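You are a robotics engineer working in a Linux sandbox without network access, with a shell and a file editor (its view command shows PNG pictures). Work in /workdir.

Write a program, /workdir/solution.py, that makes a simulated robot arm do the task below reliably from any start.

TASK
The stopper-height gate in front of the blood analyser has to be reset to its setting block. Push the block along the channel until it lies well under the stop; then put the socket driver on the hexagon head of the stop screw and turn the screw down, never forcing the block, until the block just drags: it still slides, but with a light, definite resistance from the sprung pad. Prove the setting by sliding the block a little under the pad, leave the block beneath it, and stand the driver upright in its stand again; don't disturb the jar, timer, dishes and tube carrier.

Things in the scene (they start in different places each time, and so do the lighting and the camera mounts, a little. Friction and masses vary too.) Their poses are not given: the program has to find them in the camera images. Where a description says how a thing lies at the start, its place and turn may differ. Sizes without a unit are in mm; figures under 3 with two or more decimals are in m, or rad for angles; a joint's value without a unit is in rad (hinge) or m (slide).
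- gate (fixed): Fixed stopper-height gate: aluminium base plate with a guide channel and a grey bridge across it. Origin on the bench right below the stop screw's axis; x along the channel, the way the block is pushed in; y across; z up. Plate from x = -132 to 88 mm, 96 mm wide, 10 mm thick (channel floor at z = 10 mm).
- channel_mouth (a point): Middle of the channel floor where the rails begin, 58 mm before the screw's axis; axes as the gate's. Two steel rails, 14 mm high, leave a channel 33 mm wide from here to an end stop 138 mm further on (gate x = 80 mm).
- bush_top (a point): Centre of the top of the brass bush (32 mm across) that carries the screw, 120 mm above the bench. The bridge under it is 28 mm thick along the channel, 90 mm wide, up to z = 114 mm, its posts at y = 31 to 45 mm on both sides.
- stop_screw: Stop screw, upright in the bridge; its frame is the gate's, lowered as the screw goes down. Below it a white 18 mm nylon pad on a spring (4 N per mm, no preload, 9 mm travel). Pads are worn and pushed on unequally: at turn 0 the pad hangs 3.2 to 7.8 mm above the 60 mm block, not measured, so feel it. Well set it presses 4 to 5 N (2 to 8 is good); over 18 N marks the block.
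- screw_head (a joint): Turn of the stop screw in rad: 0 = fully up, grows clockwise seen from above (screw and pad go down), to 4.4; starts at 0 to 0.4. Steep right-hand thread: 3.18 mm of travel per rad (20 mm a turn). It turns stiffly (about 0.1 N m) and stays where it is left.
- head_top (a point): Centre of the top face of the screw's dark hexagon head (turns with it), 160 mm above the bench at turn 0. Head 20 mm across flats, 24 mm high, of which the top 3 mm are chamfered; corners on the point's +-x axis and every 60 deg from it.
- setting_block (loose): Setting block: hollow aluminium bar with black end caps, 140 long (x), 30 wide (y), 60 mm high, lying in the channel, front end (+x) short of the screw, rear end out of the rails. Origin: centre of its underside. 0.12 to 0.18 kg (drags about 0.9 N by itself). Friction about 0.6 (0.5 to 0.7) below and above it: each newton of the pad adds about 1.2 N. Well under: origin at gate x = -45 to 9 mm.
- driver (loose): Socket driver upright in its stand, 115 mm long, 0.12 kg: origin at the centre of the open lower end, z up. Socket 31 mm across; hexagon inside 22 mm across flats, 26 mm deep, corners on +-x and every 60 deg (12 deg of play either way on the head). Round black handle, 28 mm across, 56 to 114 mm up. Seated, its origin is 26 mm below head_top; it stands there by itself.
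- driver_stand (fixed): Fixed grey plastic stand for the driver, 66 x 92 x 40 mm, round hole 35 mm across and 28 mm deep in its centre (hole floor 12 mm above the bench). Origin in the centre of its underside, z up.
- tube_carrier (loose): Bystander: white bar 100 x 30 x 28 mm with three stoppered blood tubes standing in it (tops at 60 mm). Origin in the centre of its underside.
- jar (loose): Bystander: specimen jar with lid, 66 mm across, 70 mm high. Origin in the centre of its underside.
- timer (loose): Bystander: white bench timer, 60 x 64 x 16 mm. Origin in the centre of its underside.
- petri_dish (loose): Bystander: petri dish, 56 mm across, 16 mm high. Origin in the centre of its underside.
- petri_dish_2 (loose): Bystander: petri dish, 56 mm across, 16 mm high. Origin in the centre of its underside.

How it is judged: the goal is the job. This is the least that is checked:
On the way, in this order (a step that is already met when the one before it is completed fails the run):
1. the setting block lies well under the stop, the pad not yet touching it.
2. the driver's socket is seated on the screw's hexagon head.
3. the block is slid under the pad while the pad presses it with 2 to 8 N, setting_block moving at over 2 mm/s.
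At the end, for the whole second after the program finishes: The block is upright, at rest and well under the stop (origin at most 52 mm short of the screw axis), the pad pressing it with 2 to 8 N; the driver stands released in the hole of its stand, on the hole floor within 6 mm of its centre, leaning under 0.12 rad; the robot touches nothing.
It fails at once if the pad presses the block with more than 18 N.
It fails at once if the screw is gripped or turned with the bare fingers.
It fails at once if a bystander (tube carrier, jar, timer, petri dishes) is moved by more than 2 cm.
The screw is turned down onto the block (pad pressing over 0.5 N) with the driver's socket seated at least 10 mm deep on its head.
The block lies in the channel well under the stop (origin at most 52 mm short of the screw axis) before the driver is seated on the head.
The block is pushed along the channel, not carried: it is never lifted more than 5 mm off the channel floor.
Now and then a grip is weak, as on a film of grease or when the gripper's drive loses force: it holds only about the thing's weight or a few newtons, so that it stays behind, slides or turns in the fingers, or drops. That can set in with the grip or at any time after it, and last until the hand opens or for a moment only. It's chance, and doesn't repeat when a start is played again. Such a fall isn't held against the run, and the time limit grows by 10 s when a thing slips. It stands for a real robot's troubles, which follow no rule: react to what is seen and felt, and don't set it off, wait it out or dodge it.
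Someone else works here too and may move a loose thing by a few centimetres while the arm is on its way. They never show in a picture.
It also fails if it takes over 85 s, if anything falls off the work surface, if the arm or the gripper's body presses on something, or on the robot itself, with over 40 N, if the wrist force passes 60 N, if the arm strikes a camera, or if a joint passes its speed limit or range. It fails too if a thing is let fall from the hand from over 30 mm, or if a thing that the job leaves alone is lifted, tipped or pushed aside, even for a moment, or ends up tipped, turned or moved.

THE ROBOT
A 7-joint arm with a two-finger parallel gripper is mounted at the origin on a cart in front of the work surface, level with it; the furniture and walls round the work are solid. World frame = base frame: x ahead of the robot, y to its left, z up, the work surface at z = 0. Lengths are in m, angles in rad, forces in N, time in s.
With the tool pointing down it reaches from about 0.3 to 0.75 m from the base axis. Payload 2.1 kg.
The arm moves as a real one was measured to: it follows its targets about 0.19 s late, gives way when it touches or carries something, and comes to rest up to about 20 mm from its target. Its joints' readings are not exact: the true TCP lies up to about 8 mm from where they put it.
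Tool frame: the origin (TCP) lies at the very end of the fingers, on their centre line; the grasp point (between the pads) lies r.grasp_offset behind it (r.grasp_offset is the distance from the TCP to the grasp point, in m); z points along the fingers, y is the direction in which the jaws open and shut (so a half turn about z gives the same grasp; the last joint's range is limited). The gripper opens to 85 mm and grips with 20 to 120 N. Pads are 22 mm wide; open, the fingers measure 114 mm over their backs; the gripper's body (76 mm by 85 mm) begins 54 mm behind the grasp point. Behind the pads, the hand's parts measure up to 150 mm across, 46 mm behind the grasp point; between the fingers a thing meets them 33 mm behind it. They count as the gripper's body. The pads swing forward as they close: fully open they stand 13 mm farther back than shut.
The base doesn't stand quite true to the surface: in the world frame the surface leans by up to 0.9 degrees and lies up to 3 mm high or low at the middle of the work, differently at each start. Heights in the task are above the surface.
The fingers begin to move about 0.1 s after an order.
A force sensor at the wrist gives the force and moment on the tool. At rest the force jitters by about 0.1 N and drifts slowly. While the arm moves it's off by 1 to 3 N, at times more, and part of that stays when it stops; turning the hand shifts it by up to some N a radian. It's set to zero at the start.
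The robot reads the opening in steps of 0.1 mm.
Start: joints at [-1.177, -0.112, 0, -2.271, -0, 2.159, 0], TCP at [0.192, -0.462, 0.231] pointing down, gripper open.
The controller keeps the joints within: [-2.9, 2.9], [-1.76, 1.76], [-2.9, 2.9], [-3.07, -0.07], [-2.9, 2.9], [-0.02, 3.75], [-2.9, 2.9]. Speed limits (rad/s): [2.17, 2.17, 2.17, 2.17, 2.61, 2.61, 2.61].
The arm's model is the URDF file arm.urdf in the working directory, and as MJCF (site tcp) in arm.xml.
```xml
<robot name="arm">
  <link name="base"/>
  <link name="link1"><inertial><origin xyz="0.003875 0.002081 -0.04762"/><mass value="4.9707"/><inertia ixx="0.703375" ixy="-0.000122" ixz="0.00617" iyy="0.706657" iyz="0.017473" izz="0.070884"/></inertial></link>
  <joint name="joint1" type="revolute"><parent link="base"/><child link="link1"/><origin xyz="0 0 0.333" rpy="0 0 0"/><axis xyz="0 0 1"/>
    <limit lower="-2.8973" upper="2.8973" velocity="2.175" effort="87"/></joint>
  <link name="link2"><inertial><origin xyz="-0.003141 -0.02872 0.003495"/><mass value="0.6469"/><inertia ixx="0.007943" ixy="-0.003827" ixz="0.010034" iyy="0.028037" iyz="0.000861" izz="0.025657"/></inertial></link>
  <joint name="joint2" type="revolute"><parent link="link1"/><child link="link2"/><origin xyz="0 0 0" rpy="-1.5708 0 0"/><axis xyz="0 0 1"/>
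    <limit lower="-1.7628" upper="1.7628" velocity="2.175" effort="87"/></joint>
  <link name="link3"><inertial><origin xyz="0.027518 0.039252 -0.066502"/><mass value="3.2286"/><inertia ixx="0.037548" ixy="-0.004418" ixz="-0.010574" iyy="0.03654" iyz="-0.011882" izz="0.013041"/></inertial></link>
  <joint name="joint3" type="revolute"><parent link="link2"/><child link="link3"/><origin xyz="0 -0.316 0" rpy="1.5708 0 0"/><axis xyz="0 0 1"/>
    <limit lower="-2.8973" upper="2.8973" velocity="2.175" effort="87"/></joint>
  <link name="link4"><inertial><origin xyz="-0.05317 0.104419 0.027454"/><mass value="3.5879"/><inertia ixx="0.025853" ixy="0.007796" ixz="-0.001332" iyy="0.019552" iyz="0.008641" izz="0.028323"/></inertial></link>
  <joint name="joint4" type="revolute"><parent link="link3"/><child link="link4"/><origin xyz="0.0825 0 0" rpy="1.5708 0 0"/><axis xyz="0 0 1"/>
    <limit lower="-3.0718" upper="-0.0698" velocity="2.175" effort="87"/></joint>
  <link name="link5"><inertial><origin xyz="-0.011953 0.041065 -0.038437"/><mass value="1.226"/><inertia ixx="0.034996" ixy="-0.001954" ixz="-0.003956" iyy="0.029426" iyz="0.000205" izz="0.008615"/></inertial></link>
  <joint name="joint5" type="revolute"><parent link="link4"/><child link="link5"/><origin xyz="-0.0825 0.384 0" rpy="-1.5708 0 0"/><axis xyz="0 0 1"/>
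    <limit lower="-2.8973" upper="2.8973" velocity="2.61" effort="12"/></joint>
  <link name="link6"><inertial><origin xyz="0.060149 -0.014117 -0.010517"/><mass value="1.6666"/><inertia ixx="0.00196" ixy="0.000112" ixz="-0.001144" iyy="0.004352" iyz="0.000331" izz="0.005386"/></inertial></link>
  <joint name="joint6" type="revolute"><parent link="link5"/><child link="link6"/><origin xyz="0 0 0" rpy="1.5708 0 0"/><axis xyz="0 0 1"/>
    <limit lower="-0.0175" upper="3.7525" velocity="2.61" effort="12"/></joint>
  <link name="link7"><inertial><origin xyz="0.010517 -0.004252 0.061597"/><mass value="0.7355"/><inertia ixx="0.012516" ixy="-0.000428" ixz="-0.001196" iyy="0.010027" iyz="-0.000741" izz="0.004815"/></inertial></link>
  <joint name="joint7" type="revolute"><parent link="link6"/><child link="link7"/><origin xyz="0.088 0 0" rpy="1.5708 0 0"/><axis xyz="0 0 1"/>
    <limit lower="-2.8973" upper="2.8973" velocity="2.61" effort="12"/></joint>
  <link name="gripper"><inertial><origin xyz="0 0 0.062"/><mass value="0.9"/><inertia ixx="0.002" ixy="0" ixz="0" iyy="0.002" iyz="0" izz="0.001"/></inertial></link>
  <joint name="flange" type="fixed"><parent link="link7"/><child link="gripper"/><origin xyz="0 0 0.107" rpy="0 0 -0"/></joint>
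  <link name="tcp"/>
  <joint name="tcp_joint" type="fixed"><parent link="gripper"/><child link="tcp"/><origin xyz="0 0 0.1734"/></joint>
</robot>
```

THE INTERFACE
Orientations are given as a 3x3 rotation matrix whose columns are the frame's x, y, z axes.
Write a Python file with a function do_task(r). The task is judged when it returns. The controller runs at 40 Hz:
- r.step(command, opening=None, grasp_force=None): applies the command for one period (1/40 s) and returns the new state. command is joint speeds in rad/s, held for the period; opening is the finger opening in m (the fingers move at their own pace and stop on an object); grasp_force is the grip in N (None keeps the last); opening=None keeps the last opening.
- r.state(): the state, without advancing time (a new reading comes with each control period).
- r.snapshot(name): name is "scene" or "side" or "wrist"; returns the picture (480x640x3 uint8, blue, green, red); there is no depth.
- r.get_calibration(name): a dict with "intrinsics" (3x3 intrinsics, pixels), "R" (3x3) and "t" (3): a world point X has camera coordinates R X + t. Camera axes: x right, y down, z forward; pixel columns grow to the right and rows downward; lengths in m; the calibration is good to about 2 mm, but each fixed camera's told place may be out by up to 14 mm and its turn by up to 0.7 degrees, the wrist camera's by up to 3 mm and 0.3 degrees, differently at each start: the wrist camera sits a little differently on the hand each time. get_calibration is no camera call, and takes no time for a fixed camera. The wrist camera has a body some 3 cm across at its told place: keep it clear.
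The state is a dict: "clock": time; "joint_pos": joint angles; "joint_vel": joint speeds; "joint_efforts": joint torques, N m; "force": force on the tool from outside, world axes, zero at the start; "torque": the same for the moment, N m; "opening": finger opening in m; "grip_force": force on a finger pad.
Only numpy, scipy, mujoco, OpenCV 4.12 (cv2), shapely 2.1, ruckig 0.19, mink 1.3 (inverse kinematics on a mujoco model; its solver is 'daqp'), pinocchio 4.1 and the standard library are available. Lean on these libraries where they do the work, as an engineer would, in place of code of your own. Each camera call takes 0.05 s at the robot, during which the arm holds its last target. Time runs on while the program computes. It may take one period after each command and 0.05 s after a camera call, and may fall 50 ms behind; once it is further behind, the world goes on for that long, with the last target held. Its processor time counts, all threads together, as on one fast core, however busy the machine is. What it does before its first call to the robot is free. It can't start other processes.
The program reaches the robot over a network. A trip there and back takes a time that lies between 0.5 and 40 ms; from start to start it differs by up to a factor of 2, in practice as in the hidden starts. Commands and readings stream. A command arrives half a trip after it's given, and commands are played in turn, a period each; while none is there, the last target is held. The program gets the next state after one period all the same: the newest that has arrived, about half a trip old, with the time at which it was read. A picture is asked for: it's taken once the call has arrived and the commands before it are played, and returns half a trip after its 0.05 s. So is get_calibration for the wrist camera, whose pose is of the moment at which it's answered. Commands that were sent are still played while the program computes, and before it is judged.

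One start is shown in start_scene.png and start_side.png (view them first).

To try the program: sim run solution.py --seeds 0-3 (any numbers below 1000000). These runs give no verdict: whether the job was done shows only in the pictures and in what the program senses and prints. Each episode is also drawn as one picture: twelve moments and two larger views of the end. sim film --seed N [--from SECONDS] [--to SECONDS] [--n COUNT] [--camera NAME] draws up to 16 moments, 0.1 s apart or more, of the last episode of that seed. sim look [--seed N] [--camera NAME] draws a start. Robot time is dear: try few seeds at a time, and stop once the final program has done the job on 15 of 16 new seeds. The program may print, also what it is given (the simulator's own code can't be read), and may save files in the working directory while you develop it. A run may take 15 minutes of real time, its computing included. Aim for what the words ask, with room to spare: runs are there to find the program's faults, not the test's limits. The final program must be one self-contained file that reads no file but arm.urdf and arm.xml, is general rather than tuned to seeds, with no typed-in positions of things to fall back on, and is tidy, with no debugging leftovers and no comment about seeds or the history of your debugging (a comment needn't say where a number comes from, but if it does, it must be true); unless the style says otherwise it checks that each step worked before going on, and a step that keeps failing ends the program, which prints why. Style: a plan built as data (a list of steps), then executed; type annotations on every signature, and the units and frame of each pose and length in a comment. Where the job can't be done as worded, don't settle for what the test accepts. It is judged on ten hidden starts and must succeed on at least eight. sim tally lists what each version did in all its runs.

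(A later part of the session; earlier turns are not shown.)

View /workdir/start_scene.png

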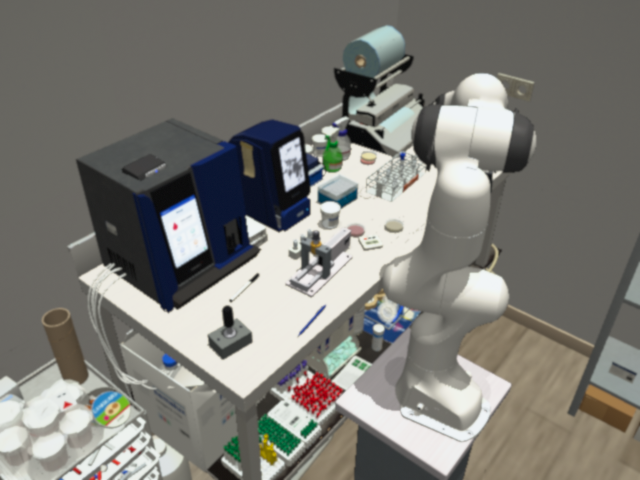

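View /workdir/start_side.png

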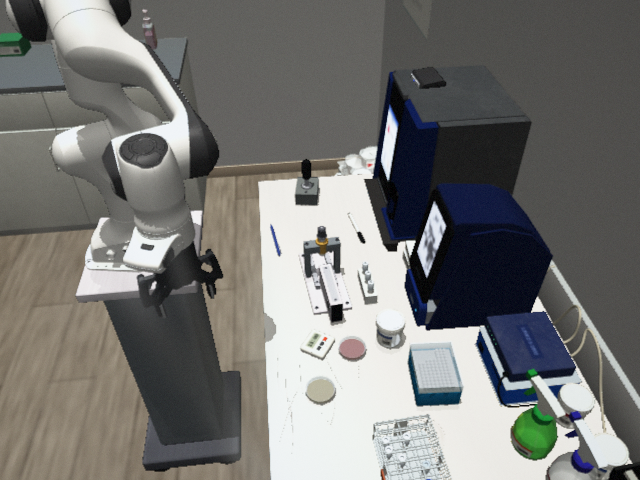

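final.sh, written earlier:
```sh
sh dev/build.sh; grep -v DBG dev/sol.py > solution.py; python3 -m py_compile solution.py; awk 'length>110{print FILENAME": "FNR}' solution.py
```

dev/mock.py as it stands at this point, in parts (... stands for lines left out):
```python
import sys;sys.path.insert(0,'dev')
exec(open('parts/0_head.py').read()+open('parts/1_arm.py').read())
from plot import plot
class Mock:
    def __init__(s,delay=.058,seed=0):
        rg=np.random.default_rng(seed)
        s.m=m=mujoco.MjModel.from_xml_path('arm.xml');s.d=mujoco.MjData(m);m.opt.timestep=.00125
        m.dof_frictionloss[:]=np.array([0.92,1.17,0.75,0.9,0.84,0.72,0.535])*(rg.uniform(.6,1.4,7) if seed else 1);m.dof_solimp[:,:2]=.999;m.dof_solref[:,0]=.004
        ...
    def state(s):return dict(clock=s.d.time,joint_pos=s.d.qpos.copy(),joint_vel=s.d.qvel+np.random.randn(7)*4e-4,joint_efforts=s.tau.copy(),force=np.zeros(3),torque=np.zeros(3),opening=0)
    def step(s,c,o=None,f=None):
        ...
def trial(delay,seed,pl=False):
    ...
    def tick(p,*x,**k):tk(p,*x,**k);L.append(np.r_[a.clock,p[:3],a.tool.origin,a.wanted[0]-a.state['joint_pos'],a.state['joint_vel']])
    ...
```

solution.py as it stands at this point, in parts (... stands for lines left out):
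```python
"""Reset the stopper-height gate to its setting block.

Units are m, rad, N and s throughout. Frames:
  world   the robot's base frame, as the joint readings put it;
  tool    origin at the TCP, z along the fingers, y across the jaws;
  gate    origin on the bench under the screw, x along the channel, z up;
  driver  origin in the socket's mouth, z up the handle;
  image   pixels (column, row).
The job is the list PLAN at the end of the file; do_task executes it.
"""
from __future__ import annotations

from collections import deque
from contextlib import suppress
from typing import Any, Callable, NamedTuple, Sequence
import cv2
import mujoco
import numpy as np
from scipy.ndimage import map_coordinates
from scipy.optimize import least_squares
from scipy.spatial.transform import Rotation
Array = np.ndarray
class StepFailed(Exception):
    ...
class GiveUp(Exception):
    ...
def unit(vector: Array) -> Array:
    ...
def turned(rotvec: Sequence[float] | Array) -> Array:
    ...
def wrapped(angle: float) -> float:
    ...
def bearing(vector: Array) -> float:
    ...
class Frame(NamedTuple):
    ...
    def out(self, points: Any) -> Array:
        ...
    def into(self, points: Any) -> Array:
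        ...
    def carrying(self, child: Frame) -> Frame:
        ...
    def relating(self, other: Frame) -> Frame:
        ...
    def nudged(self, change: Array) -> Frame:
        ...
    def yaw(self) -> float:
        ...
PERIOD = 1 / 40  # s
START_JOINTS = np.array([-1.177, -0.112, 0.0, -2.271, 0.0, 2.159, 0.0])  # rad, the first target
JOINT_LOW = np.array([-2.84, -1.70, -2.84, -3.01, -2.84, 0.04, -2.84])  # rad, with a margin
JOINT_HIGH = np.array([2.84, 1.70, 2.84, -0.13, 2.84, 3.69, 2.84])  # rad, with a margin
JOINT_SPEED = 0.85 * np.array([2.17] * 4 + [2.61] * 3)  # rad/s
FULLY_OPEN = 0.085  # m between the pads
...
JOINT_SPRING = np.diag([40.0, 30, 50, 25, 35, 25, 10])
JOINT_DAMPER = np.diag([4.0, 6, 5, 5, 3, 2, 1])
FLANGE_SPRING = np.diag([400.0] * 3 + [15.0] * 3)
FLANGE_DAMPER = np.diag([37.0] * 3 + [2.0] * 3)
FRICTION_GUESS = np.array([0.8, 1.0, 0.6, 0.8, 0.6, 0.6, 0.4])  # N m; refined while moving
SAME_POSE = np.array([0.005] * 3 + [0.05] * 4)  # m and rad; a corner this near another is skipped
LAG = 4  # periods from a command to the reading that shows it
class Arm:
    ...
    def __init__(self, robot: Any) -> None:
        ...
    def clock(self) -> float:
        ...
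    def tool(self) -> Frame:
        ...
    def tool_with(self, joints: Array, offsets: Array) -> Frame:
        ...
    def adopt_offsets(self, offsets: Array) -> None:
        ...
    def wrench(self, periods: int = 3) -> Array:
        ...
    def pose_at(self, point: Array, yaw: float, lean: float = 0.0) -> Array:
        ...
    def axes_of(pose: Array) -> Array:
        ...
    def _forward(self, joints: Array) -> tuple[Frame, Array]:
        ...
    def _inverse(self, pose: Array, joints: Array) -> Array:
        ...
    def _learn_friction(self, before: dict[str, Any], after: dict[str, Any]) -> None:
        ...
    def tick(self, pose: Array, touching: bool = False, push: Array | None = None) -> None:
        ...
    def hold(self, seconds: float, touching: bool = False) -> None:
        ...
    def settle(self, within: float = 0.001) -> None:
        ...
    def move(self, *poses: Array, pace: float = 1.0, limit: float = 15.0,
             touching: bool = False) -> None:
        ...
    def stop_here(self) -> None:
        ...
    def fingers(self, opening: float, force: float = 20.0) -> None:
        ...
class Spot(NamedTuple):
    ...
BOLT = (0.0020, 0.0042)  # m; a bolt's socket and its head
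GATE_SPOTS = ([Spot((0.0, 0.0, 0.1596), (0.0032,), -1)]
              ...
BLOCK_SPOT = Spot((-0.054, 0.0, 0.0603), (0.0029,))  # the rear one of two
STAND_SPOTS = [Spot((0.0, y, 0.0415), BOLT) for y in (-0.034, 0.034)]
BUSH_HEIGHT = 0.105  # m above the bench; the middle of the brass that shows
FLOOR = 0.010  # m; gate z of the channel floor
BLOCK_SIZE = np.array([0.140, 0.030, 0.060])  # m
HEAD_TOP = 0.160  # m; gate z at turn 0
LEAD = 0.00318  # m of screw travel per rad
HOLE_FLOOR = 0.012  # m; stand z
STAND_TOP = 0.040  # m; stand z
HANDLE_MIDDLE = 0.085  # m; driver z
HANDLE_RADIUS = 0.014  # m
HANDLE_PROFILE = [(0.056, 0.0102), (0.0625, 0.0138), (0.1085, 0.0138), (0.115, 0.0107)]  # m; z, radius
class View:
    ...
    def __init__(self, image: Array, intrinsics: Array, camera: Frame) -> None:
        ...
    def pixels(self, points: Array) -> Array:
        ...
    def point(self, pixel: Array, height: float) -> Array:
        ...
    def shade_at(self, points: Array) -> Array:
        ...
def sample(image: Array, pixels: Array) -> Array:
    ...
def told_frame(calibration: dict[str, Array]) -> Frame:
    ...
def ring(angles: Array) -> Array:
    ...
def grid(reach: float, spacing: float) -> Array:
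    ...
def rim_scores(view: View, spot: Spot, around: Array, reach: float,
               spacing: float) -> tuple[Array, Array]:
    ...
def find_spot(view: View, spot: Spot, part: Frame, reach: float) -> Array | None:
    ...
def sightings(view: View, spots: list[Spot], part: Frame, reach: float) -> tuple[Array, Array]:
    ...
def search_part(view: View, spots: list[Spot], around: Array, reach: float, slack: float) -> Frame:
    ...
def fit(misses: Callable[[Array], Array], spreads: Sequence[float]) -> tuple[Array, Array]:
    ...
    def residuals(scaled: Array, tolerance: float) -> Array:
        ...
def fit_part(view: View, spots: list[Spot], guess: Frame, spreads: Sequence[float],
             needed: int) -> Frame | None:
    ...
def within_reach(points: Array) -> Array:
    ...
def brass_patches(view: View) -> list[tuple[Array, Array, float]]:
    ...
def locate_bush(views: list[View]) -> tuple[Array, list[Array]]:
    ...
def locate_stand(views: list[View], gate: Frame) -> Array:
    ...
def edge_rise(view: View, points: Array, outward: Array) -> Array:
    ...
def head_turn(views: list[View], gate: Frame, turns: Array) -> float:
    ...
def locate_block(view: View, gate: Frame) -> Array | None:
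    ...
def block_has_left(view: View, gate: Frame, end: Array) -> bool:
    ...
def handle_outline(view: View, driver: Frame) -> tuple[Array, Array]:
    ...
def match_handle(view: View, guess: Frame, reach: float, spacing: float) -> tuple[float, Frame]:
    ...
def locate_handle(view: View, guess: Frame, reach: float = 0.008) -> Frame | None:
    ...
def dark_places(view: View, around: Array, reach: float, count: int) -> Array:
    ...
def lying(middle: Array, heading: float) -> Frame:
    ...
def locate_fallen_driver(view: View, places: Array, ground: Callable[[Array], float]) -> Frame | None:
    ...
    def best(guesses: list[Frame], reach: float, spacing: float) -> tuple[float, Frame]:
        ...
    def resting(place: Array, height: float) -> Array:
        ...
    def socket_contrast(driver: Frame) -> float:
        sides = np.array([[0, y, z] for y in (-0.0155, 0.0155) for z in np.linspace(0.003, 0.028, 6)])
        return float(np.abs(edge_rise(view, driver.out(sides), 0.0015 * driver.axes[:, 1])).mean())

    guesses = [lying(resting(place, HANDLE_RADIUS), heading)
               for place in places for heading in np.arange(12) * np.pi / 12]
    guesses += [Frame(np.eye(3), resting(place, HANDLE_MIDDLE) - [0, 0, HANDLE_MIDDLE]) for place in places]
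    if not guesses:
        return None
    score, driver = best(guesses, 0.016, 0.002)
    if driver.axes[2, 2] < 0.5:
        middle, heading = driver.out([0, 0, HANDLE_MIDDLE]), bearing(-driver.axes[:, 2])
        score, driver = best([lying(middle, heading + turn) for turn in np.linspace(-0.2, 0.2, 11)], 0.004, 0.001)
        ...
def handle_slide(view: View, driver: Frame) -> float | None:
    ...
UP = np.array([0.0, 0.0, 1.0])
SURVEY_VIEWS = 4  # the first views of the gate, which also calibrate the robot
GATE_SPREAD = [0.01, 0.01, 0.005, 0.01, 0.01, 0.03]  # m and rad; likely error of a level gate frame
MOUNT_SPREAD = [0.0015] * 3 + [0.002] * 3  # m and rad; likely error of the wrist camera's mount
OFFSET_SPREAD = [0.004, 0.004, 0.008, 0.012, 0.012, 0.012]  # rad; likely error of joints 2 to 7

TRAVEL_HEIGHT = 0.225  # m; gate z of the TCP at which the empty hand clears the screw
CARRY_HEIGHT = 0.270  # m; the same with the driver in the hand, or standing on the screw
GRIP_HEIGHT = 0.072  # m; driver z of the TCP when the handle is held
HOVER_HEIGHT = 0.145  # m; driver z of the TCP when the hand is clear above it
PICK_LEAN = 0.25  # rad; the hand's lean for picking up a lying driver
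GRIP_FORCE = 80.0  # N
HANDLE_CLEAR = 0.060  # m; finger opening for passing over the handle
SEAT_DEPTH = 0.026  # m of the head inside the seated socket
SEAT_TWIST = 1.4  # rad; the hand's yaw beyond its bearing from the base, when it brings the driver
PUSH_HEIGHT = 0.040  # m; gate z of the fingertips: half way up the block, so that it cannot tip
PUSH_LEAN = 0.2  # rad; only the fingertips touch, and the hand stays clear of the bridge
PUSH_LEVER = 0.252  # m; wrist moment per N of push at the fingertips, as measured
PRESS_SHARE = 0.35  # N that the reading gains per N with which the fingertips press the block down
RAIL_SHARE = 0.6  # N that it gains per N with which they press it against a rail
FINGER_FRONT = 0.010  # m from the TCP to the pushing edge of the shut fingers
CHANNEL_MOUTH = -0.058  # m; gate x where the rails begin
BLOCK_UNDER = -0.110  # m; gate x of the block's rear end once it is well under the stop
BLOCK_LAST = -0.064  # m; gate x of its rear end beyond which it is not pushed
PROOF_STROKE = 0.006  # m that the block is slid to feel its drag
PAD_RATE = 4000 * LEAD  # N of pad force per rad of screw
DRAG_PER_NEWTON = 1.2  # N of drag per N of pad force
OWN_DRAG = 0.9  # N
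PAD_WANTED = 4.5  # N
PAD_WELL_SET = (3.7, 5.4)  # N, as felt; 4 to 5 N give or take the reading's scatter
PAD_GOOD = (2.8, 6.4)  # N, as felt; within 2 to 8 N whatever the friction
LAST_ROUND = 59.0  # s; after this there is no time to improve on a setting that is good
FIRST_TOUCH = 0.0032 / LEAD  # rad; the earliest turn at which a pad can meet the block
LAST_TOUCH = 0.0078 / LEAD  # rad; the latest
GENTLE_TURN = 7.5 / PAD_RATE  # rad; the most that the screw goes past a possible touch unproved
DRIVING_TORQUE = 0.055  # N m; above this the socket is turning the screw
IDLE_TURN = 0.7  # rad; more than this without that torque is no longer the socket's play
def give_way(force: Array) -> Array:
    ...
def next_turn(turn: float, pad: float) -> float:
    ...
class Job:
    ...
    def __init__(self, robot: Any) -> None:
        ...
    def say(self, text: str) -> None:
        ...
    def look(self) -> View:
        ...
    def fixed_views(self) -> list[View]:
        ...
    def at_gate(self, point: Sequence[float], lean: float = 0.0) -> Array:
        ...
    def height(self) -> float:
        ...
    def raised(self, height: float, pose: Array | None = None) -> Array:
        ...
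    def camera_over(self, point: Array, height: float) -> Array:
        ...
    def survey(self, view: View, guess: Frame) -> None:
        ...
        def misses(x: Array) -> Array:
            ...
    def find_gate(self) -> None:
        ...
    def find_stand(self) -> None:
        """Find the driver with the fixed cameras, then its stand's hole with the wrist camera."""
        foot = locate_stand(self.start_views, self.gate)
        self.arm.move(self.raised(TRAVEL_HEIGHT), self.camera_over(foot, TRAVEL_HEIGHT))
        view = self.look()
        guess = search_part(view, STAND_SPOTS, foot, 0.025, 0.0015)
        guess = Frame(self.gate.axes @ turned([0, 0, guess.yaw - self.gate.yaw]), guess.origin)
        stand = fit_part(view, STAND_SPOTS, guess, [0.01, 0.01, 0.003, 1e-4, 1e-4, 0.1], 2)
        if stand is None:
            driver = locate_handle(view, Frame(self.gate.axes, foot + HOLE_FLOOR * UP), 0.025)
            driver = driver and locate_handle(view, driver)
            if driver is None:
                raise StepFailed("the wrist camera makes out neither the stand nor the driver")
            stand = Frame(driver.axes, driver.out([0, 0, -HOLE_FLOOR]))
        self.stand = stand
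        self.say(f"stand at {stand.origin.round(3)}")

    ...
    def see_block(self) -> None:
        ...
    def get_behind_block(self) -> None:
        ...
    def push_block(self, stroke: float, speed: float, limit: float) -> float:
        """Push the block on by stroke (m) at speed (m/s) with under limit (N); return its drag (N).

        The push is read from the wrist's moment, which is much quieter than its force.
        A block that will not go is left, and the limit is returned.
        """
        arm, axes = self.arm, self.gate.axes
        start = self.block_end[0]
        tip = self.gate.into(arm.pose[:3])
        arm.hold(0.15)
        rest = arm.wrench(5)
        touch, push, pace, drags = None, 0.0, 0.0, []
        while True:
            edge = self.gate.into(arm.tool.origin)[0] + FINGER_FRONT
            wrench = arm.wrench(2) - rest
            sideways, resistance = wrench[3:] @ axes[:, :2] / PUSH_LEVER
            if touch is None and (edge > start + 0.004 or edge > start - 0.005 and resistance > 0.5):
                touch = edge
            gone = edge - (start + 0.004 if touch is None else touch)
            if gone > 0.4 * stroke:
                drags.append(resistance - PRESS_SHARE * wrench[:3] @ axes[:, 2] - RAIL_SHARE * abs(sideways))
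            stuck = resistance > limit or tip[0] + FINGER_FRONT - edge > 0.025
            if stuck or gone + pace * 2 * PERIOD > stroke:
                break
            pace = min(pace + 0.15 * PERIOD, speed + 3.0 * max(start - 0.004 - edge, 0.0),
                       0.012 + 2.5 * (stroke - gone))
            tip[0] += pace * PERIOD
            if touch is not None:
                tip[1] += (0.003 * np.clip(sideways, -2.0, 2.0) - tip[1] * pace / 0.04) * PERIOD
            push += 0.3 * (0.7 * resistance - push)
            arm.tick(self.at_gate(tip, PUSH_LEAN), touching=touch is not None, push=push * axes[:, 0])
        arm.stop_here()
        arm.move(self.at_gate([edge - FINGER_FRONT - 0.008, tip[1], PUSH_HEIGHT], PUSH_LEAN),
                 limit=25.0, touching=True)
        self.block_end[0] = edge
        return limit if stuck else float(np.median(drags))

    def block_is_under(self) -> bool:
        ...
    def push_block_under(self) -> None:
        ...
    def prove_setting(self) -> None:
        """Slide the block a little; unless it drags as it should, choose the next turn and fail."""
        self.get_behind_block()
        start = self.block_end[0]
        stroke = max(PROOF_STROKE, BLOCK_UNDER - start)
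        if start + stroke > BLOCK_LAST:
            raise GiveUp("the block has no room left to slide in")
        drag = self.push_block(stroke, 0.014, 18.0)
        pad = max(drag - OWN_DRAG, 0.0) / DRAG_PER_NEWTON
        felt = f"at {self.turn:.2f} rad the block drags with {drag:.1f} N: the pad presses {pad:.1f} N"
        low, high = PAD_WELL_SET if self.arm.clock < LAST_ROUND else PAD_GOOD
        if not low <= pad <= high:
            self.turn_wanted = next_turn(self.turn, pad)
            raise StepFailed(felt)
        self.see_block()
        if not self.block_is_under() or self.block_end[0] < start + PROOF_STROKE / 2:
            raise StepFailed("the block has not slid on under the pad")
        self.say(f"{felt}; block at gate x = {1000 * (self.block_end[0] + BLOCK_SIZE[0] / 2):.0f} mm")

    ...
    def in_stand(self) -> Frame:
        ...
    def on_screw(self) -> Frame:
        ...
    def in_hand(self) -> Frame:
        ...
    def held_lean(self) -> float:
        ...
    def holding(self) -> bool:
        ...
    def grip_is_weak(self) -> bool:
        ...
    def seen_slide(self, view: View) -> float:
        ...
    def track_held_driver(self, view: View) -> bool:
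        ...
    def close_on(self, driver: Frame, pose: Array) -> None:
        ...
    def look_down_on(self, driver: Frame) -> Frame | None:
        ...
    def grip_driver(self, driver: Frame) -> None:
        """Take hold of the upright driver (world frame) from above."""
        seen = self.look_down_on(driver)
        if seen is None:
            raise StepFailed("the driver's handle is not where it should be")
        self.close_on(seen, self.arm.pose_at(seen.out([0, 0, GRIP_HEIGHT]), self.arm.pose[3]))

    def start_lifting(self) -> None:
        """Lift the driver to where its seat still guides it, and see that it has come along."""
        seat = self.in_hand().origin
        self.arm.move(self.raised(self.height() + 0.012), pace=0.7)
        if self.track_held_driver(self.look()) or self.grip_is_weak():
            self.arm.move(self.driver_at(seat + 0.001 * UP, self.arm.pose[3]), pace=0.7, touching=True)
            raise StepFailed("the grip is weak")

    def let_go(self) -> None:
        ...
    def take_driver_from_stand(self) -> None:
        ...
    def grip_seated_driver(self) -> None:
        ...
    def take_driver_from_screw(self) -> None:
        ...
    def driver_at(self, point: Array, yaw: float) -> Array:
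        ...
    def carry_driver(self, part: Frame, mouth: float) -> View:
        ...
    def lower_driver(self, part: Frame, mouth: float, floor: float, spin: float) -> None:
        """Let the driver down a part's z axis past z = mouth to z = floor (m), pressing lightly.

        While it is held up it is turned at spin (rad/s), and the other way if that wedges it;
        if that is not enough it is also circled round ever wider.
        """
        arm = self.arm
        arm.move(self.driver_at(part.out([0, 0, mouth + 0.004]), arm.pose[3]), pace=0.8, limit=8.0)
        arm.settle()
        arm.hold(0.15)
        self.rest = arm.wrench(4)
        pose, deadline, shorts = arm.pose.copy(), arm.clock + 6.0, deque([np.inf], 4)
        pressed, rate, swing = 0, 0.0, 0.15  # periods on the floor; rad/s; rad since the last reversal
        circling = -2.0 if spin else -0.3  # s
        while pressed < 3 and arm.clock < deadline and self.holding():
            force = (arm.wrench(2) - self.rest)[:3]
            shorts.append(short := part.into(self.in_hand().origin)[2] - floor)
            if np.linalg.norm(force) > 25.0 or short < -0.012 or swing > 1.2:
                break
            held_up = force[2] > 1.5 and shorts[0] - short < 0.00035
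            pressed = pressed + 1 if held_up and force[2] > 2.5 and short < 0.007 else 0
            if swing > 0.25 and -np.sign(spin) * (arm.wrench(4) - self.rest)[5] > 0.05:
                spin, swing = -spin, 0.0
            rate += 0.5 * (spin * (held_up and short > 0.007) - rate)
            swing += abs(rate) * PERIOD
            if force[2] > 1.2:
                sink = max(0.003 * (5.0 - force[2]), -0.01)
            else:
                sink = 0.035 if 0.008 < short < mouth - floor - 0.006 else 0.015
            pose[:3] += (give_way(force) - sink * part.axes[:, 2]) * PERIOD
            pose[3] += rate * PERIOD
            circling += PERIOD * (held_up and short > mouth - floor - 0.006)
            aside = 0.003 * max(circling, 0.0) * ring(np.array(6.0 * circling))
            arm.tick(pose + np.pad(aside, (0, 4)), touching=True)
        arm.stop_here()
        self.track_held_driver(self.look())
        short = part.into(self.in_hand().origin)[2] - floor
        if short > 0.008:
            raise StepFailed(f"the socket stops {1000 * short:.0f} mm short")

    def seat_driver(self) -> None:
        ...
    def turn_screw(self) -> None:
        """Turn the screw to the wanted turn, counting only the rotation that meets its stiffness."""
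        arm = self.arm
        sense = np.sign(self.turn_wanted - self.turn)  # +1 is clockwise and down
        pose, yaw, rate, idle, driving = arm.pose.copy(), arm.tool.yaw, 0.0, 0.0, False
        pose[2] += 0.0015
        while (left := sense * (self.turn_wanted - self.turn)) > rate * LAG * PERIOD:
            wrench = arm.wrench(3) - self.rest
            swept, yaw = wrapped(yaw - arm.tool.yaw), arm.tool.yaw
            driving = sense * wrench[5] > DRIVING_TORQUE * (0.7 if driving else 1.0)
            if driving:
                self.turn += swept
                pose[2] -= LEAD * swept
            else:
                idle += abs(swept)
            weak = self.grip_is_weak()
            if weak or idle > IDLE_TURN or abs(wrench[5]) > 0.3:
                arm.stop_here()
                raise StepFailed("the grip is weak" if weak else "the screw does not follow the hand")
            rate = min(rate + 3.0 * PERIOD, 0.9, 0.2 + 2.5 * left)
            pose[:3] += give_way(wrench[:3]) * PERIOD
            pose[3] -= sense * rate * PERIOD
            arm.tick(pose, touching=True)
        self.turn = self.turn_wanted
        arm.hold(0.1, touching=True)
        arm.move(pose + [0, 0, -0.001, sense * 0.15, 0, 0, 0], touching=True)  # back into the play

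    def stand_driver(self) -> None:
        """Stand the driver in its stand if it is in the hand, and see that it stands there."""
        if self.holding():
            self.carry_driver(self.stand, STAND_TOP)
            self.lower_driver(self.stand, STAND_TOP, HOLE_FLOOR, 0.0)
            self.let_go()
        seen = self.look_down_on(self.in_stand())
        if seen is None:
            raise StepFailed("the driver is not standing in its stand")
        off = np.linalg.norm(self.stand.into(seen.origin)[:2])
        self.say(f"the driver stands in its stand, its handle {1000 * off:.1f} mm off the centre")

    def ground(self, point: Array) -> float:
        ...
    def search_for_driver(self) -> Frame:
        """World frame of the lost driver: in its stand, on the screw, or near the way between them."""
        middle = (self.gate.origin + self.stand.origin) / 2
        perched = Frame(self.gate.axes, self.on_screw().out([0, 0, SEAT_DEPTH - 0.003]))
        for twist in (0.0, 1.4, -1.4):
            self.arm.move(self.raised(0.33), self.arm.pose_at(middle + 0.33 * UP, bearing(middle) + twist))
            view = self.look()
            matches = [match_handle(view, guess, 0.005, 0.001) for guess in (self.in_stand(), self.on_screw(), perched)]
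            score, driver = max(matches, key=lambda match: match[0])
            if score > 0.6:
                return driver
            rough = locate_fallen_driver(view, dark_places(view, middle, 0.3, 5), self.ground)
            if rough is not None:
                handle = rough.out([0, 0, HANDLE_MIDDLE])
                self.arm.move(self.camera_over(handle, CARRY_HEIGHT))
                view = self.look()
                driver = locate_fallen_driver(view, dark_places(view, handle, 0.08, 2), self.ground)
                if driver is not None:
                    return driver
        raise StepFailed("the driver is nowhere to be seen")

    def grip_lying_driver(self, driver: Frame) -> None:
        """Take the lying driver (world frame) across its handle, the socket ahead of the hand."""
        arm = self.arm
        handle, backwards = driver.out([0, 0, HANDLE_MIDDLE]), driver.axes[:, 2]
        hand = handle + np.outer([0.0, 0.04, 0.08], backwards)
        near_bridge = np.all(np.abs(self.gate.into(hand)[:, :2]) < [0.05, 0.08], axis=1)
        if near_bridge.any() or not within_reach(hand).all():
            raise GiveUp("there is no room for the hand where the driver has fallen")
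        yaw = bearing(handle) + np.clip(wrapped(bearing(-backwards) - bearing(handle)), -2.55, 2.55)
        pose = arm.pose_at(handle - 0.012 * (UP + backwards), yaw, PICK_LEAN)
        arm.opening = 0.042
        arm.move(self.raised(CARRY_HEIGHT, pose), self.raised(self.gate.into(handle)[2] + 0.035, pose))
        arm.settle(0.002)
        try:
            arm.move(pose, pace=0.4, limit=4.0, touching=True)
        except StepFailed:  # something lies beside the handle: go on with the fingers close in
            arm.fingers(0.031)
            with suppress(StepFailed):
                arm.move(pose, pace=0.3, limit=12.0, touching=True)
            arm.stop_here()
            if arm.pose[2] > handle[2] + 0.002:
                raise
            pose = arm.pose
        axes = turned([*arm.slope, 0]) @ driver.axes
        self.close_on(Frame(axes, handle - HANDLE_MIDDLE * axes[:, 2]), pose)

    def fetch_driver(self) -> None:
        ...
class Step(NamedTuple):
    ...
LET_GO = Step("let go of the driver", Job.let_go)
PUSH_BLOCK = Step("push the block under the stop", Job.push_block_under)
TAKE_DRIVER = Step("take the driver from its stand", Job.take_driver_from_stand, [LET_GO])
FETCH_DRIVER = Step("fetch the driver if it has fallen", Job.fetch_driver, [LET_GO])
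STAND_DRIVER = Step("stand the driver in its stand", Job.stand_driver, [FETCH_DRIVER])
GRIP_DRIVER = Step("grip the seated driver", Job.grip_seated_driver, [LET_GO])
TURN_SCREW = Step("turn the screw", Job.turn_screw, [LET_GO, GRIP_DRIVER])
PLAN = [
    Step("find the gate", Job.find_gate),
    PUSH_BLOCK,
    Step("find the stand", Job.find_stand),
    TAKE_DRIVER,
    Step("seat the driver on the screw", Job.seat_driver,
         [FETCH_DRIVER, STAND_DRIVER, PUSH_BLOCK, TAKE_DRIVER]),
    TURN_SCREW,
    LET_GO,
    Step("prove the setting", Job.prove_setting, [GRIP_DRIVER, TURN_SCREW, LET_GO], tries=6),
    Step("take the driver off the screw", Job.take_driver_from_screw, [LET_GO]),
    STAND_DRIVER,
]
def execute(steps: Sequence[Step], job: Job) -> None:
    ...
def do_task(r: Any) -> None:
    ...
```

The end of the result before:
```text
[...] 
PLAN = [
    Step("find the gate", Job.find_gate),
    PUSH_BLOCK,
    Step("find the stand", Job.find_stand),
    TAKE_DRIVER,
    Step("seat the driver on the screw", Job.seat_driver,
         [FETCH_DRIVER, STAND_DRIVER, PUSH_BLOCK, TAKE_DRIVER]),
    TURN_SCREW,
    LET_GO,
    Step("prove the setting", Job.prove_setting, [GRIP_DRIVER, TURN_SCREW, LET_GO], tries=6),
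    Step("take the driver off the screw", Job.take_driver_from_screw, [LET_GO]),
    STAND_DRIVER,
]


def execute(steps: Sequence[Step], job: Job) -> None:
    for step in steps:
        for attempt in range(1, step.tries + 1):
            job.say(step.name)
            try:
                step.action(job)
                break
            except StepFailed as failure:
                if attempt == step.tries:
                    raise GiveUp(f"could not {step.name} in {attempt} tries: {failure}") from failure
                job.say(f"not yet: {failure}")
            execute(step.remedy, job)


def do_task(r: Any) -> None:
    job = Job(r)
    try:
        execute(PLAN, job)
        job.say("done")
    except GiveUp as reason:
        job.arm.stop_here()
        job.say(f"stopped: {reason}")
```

```bash
cd /workdir; python3 - <<'E'
s=open('parts/3_job.py').read()
s=s.replace("""        if seen is None:
            raise StepFailed("the driver is not standing in its stand")
        off = np.linalg.norm(self.stand.into(seen.origin)[:2])
""","""        off = np.inf if seen is None else np.linalg.norm(self.stand.into(seen.origin)[:2])  # m
        if off > 0.006:
            raise StepFailed("the driver is not standing upright in its stand")
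""").replace("""            matches = [match_handle(view, guess, 0.005, 0.001) for guess in (self.in_stand(), self.on_screw(), perched)]""","""            matches = [match_handle(view, guess, 0.005, 0.001)
                       for guess in (self.in_stand(), self.on_screw(), perched)]""").replace("""f"gate at {self.gate.origin.round(3)}, yaw {self.gate.yaw:.2f}, screw at {self.turn:.2f} rad\"""","""f"gate at {self.gate.origin.round(3)} m, its screw at {self.turn:.2f} rad\"""").replace('{stand.origin.round(3)}"','{stand.origin.round(3)} m"')
s=s.replace("""        start = self.block_end[0]
        tip = self.gate.into(arm.pose[:3])
""","""        start = self.block_end[0]  # m; gate x, as are edge (the fingers') and touch (where they met it)
        tip = self.gate.into(arm.pose[:3])  # m, gate frame
""").replace("""        touch, push, pace, drags = None, 0.0, 0.0, []
""","""        touch, push, pace, drags = None, 0.0, 0.0, []  # m; N; m/s; N
""").replace("""        pose, deadline, shorts = arm.pose.copy(), arm.clock + 6.0, deque([np.inf], 4)
""","""        pose, deadline = arm.pose.copy(), arm.clock + 6.0
        shorts = deque([np.inf], 4)  # m; the driver's latest heights above the floor
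""").replace("""        pose, yaw, rate, idle, driving = arm.pose.copy(), arm.tool.yaw, 0.0, 0.0, False
        pose[2] += 0.0015
""","""        yaw, rate, idle, driving = arm.tool.yaw, 0.0, 0.0, False  # rad, world; rad/s; rad
        pose = self.raised(self.height() + 0.0015)  # so as not to lean on the screw
""").replace("seat = self.in_hand().origin\n","seat = self.in_hand().origin  # m, world\n").replace("self.stand.origin) / 2\n","self.stand.origin) / 2  # m, world\n").replace("[0.0, 0.04, 0.08], backwards)\n","[0.0, 0.04, 0.08], backwards)  # m, world; under hand and camera\n")
s=s.replace("# m; the same with the driver in the hand, or standing on the screw","# m; the same when the driver is in the hand or on the screw")
open('parts/3_job.py','w').write(s)
s=open('parts/2_vision.py').read()
s=s.replace("""        score, driver = best([lying(middle, heading + turn) for turn in np.linspace(-0.2, 0.2, 11)], 0.004, 0.001)""","""        guesses = [lying(middle, heading + turn) for turn in np.linspace(-0.2, 0.2, 11)]
        score, driver = best(guesses, 0.004, 0.001)""")
open('parts/2_vision.py','w').write(s)
s=open('parts/0_head.py').read()
s=s.replace("the robot's base frame, as the joint readings put it;","the robot's base frame;").replace("  driver  origin","  block   origin in the middle of its underside, axes as the gate's;\n  stand   origin on the bench under the hole, y along its long side, z up;\n  driver  origin")
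open('parts/0_head.py','w').write(s)
E
sh dev/final.sh; cat > dev/fin.sh <<'E'
sim run solution.py --seeds $1 > logs/fin_$1.txt; grep -E 'seed [0-9]+:|peaks|not yet|drags|slid|stands in|stopped|Error|Traceback' logs/fin_$1.txt | sed 's/(forces smoothed.*limit)//'
E
sh dev/fin.sh 1000-1007
```

```text
seed 1000: ran (62.59 s, 0.33 s of it while the program computed)
  peaks : {'wrist_N': 7.09, 'joint_speed': 0.72}
     29.5 s  not yet: at 1.60 rad the block drags with 1.0 N: the pad presses 0.1 N
     40.1 s  not yet: at 2.19 rad the block drags with 0.8 N: the pad presses 0.0 N
     51.4 s  at 2.67 rad the block drags with 7.1 N: the pad presses 5.2 N; block at gate x = -17 mm
     61.3 s  the driver stands in its stand, its handle 1.8 mm off the centre
seed 1001: ran (54.66 s, 0.25 s of it while the program computed)
  peaks : {'wrist_N': 6.0, 'joint_speed': 0.71}
     31.9 s  not yet: at 1.60 rad the block drags with 2.4 N: the pad presses 1.3 N
     43.2 s  at 1.85 rad the block drags with 5.8 N: the pad presses 4.1 N; block at gate x = -21 mm
     53.4 s  the driver stands in its stand, its handle 1.0 mm off the centre
seed 1002: ran (61.28 s, 0.35 s of it while the program computed)
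  peaks : {'wrist_N': 9.26, 'joint_speed': 0.71}
     28.4 s  not yet: at 1.60 rad the block drags with 0.8 N: the pad presses 0.0 N
     39.3 s  not yet: at 2.19 rad the block drags with 9.6 N: the pad presses 7.2 N
     50.1 s  at 1.97 rad the block drags with 6.2 N: the pad presses 4.4 N; block at gate x = -18 mm
     60.0 s  the driver stands in its stand, its handle 1.2 mm off the centre
seed 1003: ran (62.03 s, 0.32 s of it while the program computed)
  peaks : {'wrist_N': 6.13, 'joint_speed': 0.7}
     29.0 s  not yet: at 1.60 rad the block drags with 0.9 N: the pad presses 0.0 N
     39.8 s  not yet: at 2.19 rad the block drags with 3.4 N: the pad presses 2.1 N
     50.7 s  at 2.37 rad the block drags with 6.0 N: the pad presses 4.2 N; block at gate x = -17 mm
     60.7 s  the driver stands in its stand, its handle 1.1 mm off the centre
seed 1004: ran (76.2 s, 0.35 s of it while the program computed)
  peaks : {'wrist_N': 7.74, 'joint_speed': 0.71}
     31.9 s  not yet: at 1.60 rad the block drags with 1.2 N: the pad presses 0.2 N
     42.8 s  not yet: at 2.19 rad the block drags with 1.0 N: the pad presses 0.1 N
     53.5 s  not yet: at 2.67 rad the block drags with 8.0 N: the pad presses 6.0 N
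     64.6 s  at 2.56 rad the block drags with 6.1 N: the pad presses 4.3 N; block at gate x = -9 mm
     74.9 s  the driver stands in its stand, its handle 1.3 mm off the centre
seed 1005: ran (52.89 s, 0.34 s of it while the program computed)
  peaks : {'wrist_N': 6.62, 'joint_speed': 0.7}
     30.8 s  not yet: at 1.60 rad the block drags with 5.1 N: the pad presses 3.5 N
     41.8 s  at 1.68 rad the block drags with 6.1 N: the pad presses 4.3 N; block at gate x = -24 mm
     51.6 s  the driver stands in its stand, its handle 0.8 mm off the centre
seed 1006: ran (56.08 s, 0.36 s of it while the program computed)
  peaks : {'wrist_N': 6.4, 'joint_speed': 0.69}
     31.5 s  not yet: at 1.60 rad the block drags with 0.7 N: the pad presses 0.0 N
     43.9 s  at 2.19 rad the block drags with 6.3 N: the pad presses 4.5 N; block at gate x = -23 mm
     54.8 s  the driver stands in its stand, its handle 1.8 mm off the centre
seed 1007: ran (43.08 s, 0.35 s of it while the program computed)
  peaks : {'wrist_N': 7.19, 'joint_speed': 0.71}
     31.7 s  at 1.60 rad the block drags with 7.3 N: the pad presses 5.3 N; block at gate x = -30 mm
     41.8 s  the driver stands in its stand, its handle 1.2 mm off the centre
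```

```bash
cd /workdir; sh dev/fin.sh 1008-1015; cp $(grep 'seed 1004 drawn' logs/fin_1000-1007.txt | awk '{print $NF}') pics/z.png
```

View /workdir/pics/z.png

```text
seed 1008: ran (64.4 s, 0.35 s of it while the program computed)
  peaks : {'wrist_N': 9.49, 'joint_speed': 0.68}
     30.6 s  not yet: at 1.60 rad the block drags with 1.3 N: the pad presses 0.3 N
     41.8 s  not yet: at 2.19 rad the block drags with 10.0 N: the pad presses 7.6 N
     52.7 s  at 1.94 rad the block drags with 6.5 N: the pad presses 4.7 N; block at gate x = -17 mm
     63.1 s  the driver stands in its stand, its handle 2.0 mm off the centre
seed 1009: ran (43.22 s, 0.37 s of it while the program computed)
  peaks : {'wrist_N': 6.82, 'joint_speed': 0.72}
     31.5 s  at 1.60 rad the block drags with 6.8 N: the pad presses 4.9 N; block at gate x = -31 mm
     41.9 s  the driver stands in its stand, its handle 1.4 mm off the centre
seed 1010: ran (66.76 s, 0.35 s of it while the program computed)
  peaks : {'wrist_N': 6.02, 'joint_speed': 0.7}
     30.5 s  not yet: at 1.60 rad the block drags with 0.8 N: the pad presses 0.0 N
     41.3 s  not yet: at 2.19 rad the block drags with 3.8 N: the pad presses 2.4 N
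     51.8 s  at 2.35 rad the block drags with 5.9 N: the pad presses 4.1 N; block at gate x = -17 mm
     55.9 s  not yet: the grip is weak
     65.5 s  the driver stands in its stand, its handle 0.7 mm off the centre
seed 1011: ran (64.78 s, 0.36 s of it while the program computed)
  peaks : {'wrist_N': 7.6, 'joint_speed': 0.71}
     17.9 s  the driver has slid 8 mm down in the fingers
     30.9 s  not yet: at 1.60 rad the block drags with 0.7 N: the pad presses 0.0 N
     41.8 s  not yet: at 2.19 rad the block drags with 7.6 N: the pad presses 5.6 N
     53.2 s  at 2.10 rad the block drags with 6.4 N: the pad presses 4.5 N; block at gate x = -17 mm
     63.5 s  the driver stands in its stand, its handle 0.7 mm off the centre
seed 1012: ran (61.67 s, 0.33 s of it while the program computed)
  peaks : {'wrist_N': 6.25, 'joint_speed': 0.71}
     29.2 s  not yet: at 1.60 rad the block drags with 1.3 N: the pad presses 0.3 N
     39.8 s  not yet: at 2.19 rad the block drags with 4.8 N: the pad presses 3.3 N
     50.4 s  at 2.28 rad the block drags with 6.3 N: the pad presses 4.5 N; block at gate x = -18 mm
     60.4 s  the driver stands in its stand, its handle 1.3 mm off the centre
seed 1013: ran (65.48 s, 0.35 s of it while the program computed)
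  peaks : {'wrist_N': 7.46, 'joint_speed': 0.68}
     30.1 s  not yet: at 1.60 rad the block drags with 1.2 N: the pad presses 0.2 N
     41.7 s  not yet: at 2.19 rad the block drags with 7.5 N: the pad presses 5.5 N
     53.6 s  at 2.10 rad the block drags with 6.5 N: the pad presses 4.6 N; block at gate x = -17 mm
     64.2 s  the driver stands in its stand, its handle 1.1 mm off the centre
seed 1014: ran (62.42 s, 0.33 s of it while the program computed)
  peaks : {'wrist_N': 5.97, 'joint_speed': 0.7}
     29.5 s  not yet: at 1.60 rad the block drags with 0.7 N: the pad presses 0.0 N
     40.2 s  not yet: at 2.19 rad the block drags with 5.1 N: the pad presses 3.5 N
     50.8 s  at 2.26 rad the block drags with 6.2 N: the pad presses 4.4 N; block at gate x = -15 mm
     61.1 s  the driver stands in its stand, its handle 1.3 mm off the centre
seed 1015: ran (55.08 s, 0.36 s of it while the program computed)
  peaks : {'wrist_N': 5.87, 'joint_speed': 0.71}
     31.7 s  not yet: at 1.60 rad the block drags with 2.5 N: the pad presses 1.3 N
     43.1 s  at 1.85 rad the block drags with 5.9 N: the pad presses 4.2 N; block at gate x = -25 mm
     53.8 s  the driver stands in its stand, its handle 1.2 mm off the centre
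```

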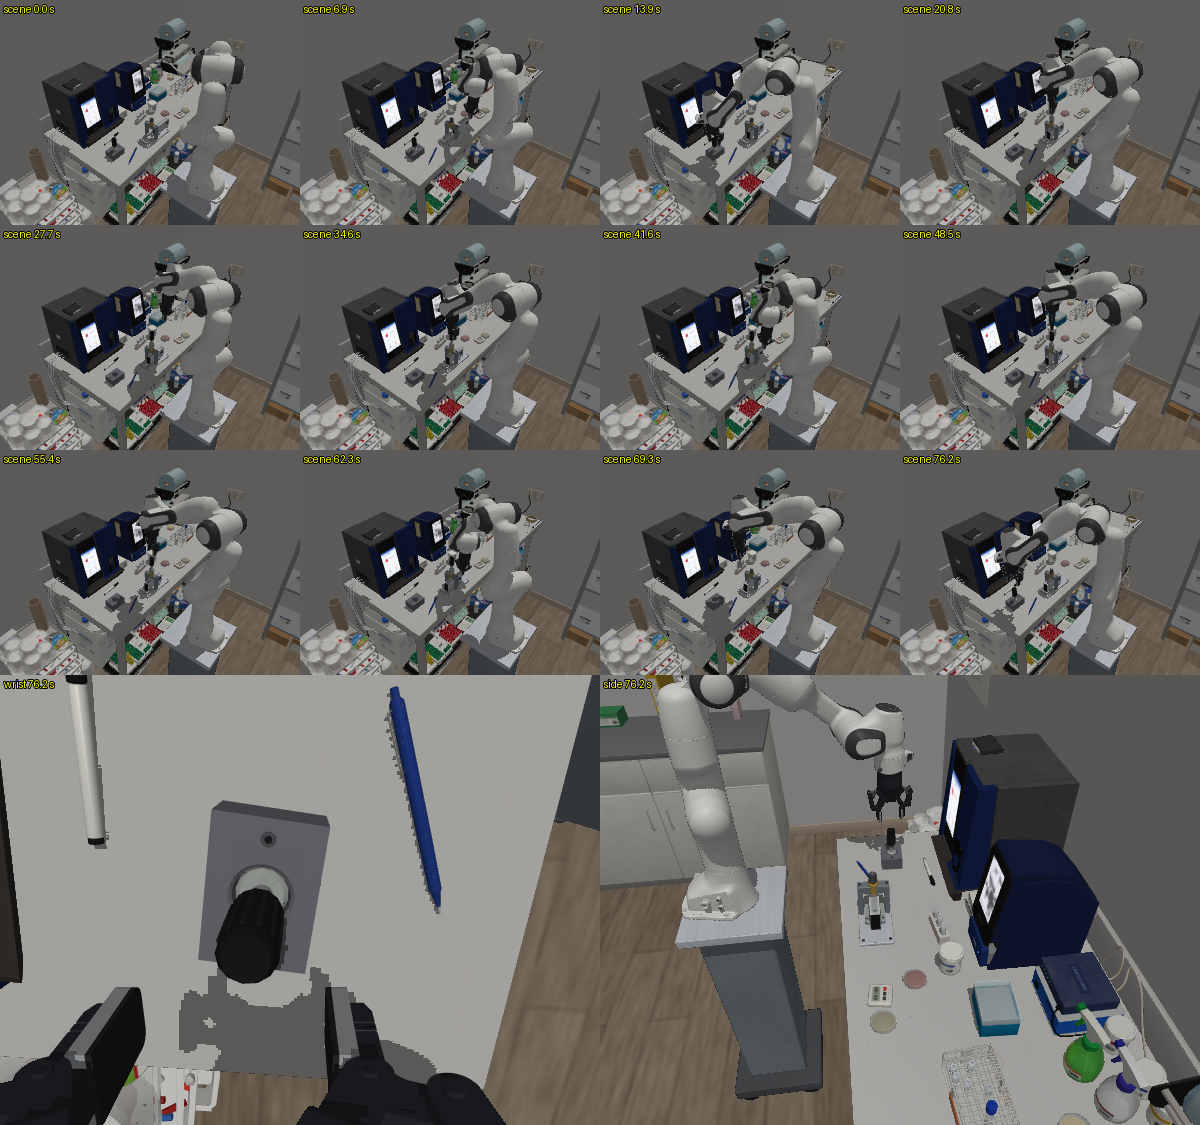

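```bash
cd /workdir; for s in $(seq 1000 1015); do sim film --seed $s --n 2 --camera side; done | awk '{print $NF}' > logs/films.txt; python3 - <<'E'
import cv2,numpy as np,ast
o=[]
for f in open('logs/films.txt').read().split():
    im=cv2.imread(f);h=im.shape[0];w=h*4//3
    a,b=im[:,:w],im[:,w:2*w];c=lambda x:cv2.resize(x[int(h*.33):int(h*.88),int(w*.37):int(w*.69)],(235,303))
    o.append(np.hstack([c(b),c(cv2.convertScaleAbs(cv2.absdiff(a,b),alpha=5))]))
print(im.shape);cv2.imwrite('pics/z.png',np.vstack([np.hstack(o[i:i+4]) for i in range(0,16,4)]))
src=open('solution.py').read();t=ast.parse(src)
print([n.name for n in ast.walk(t) if isinstance(n,ast.FunctionDef) and (n.returns is None or any(a.annotation is None and a.arg!='self' for a in n.args.args))])
import re
print([n for n in set(re.findall(r'^(?:\s*def |)([A-Za-z_]+)(?: =|\()',src,re.M)) if len(re.findall(r'\b'+n+r'\b',src))<2])
E
grep -n -i -E 'DBG|seed|pickle|open\(' solution.py; wc -l solution.py; sim tally | tail -22
```

View /workdir/pics/z.png

```text
(450, 1200, 3)
[]
[]
1227 solution.py
versions 1-5: 5 runs
version 6, dev/run.py: 1 runs, on seeds 1; peak wrist force 34 N, highest fall 0 mm, largest shift of a thing to be left alone 0 mm
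version 7, dev/e2.py: 78 runs, on seeds 3-80; peak wrist force 0 N, highest fall 0 mm, largest shift of a thing to be left alone 0 mm
version 8, dev/run.py: 1 runs, on seeds 1; peak wrist force 9 N, highest fall 0 mm, largest shift of a thing to be left alone 0 mm
version 9, dev/run.py: 4 runs, on seeds 2-5; peak wrist force 8 N, highest fall 0 mm, largest shift of a thing to be left alone 0 mm
version 10, dev/run.py: 1 runs, on seeds 3; peak wrist force 3 N, highest fall 0 mm, largest shift of a thing to be left alone 0 mm
version 11, dev/run.py: 6 runs, on seeds 7-12; peak wrist force 13 N, highest fall 6 mm, largest shift of a thing to be left alone 0 mm
version 12, dev/run.py: 6 runs, on seeds 11-16; peak wrist force 10 N, highest fall 0 mm, largest shift of a thing to be left alone 0 mm
version 13, dev/run.py: 1 runs, on seeds 8; peak wrist force 17 N, highest fall 184 mm, largest shift of a thing to be left alone 0 mm
version 14, dev/run.py: 4 runs, on seeds 8-11; peak wrist force 12 N, highest fall 183 mm, largest shift of a thing to be left alone 7 mm
version 15, dev/run.py: 2 runs, on seeds 9-10; peak wrist force 11 N, highest fall 183 mm, largest shift of a thing to be left alone 5 mm
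version 16, dev/run.py: 4 runs, on seeds 17-20; peak wrist force 33 N, highest fall 896 mm, largest shift of a thing to be left alone 0 mm
version 17, solution.py as it stands: 16 runs, on seeds 1000-1015; peak wrist force 10 N, highest fall 0 mm, largest shift of a thing to be left alone 0 mm
```

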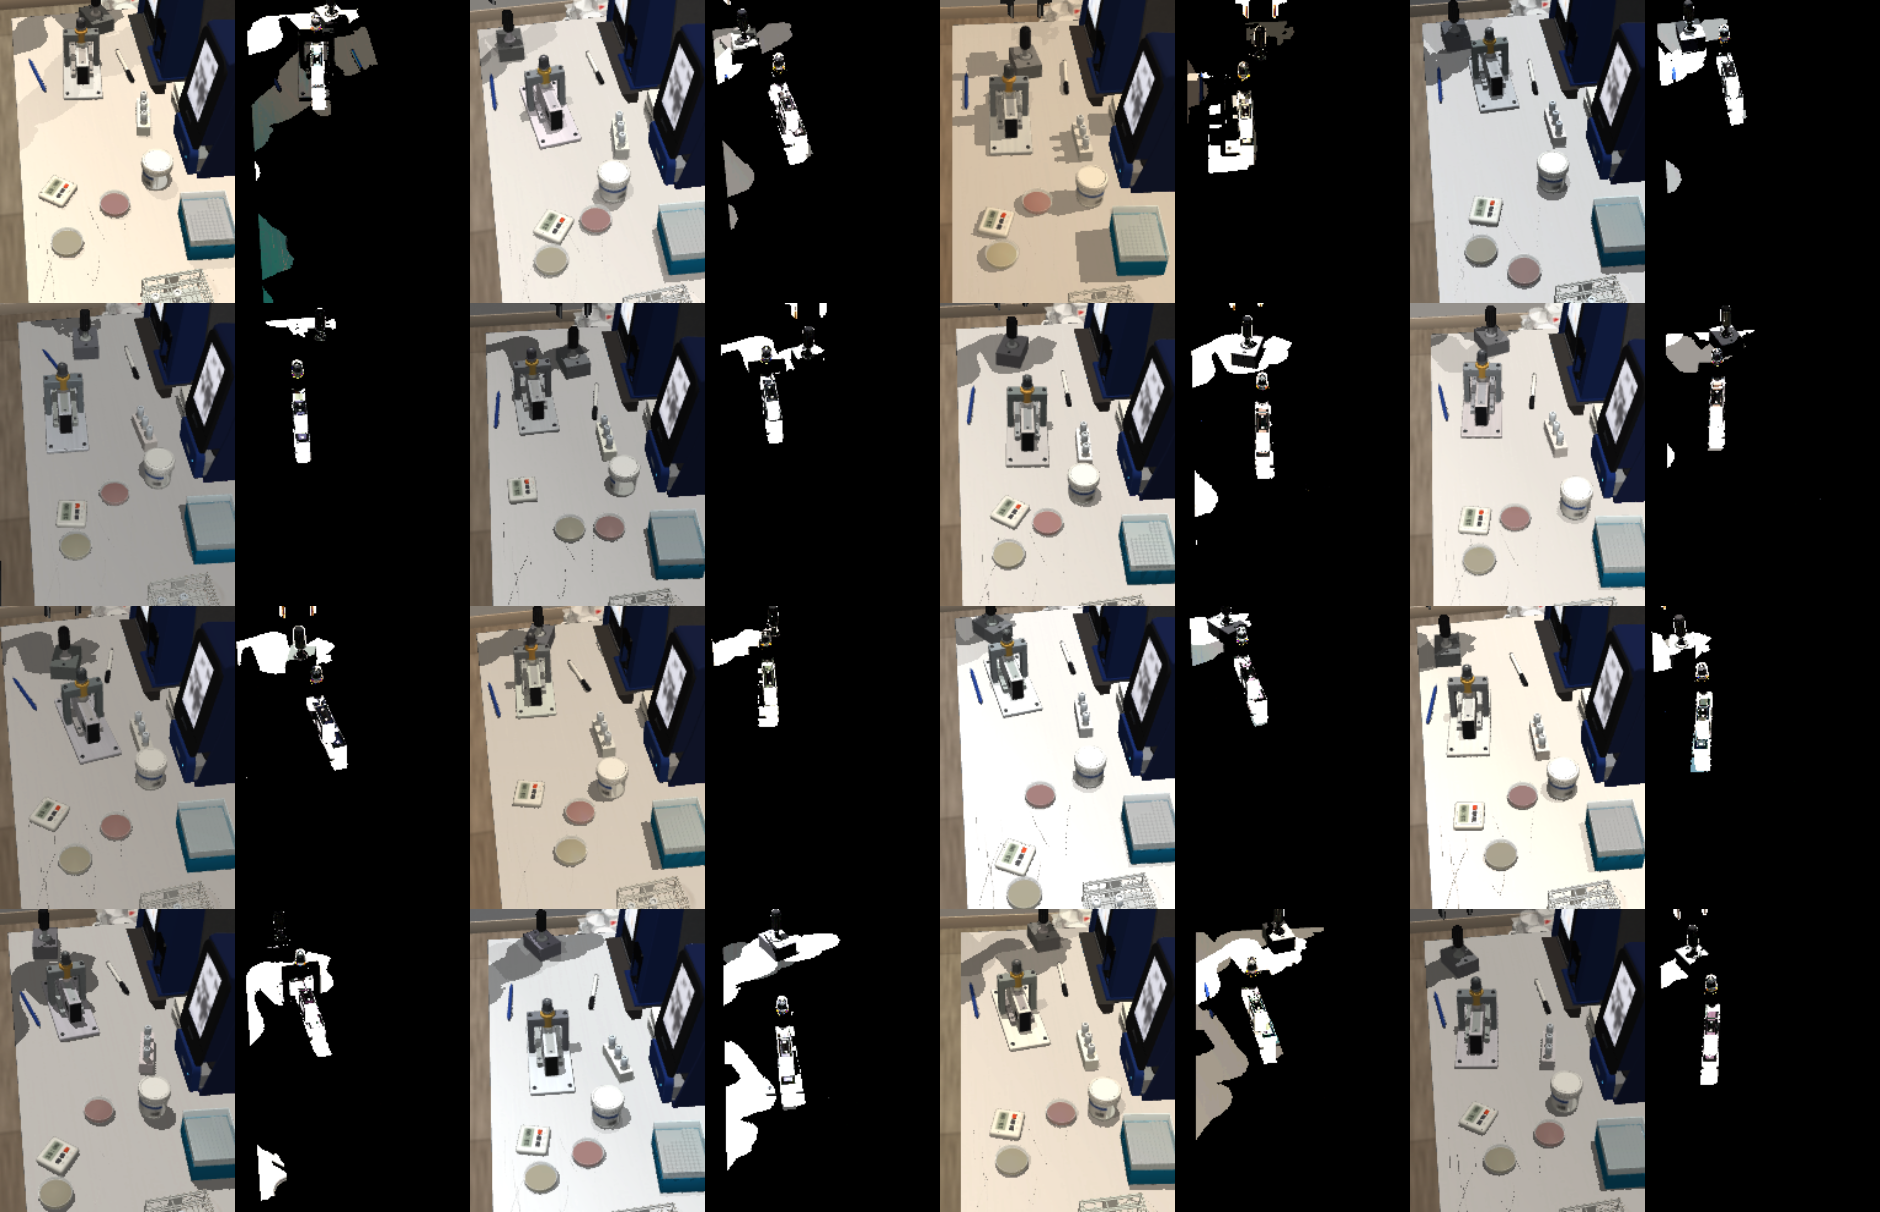

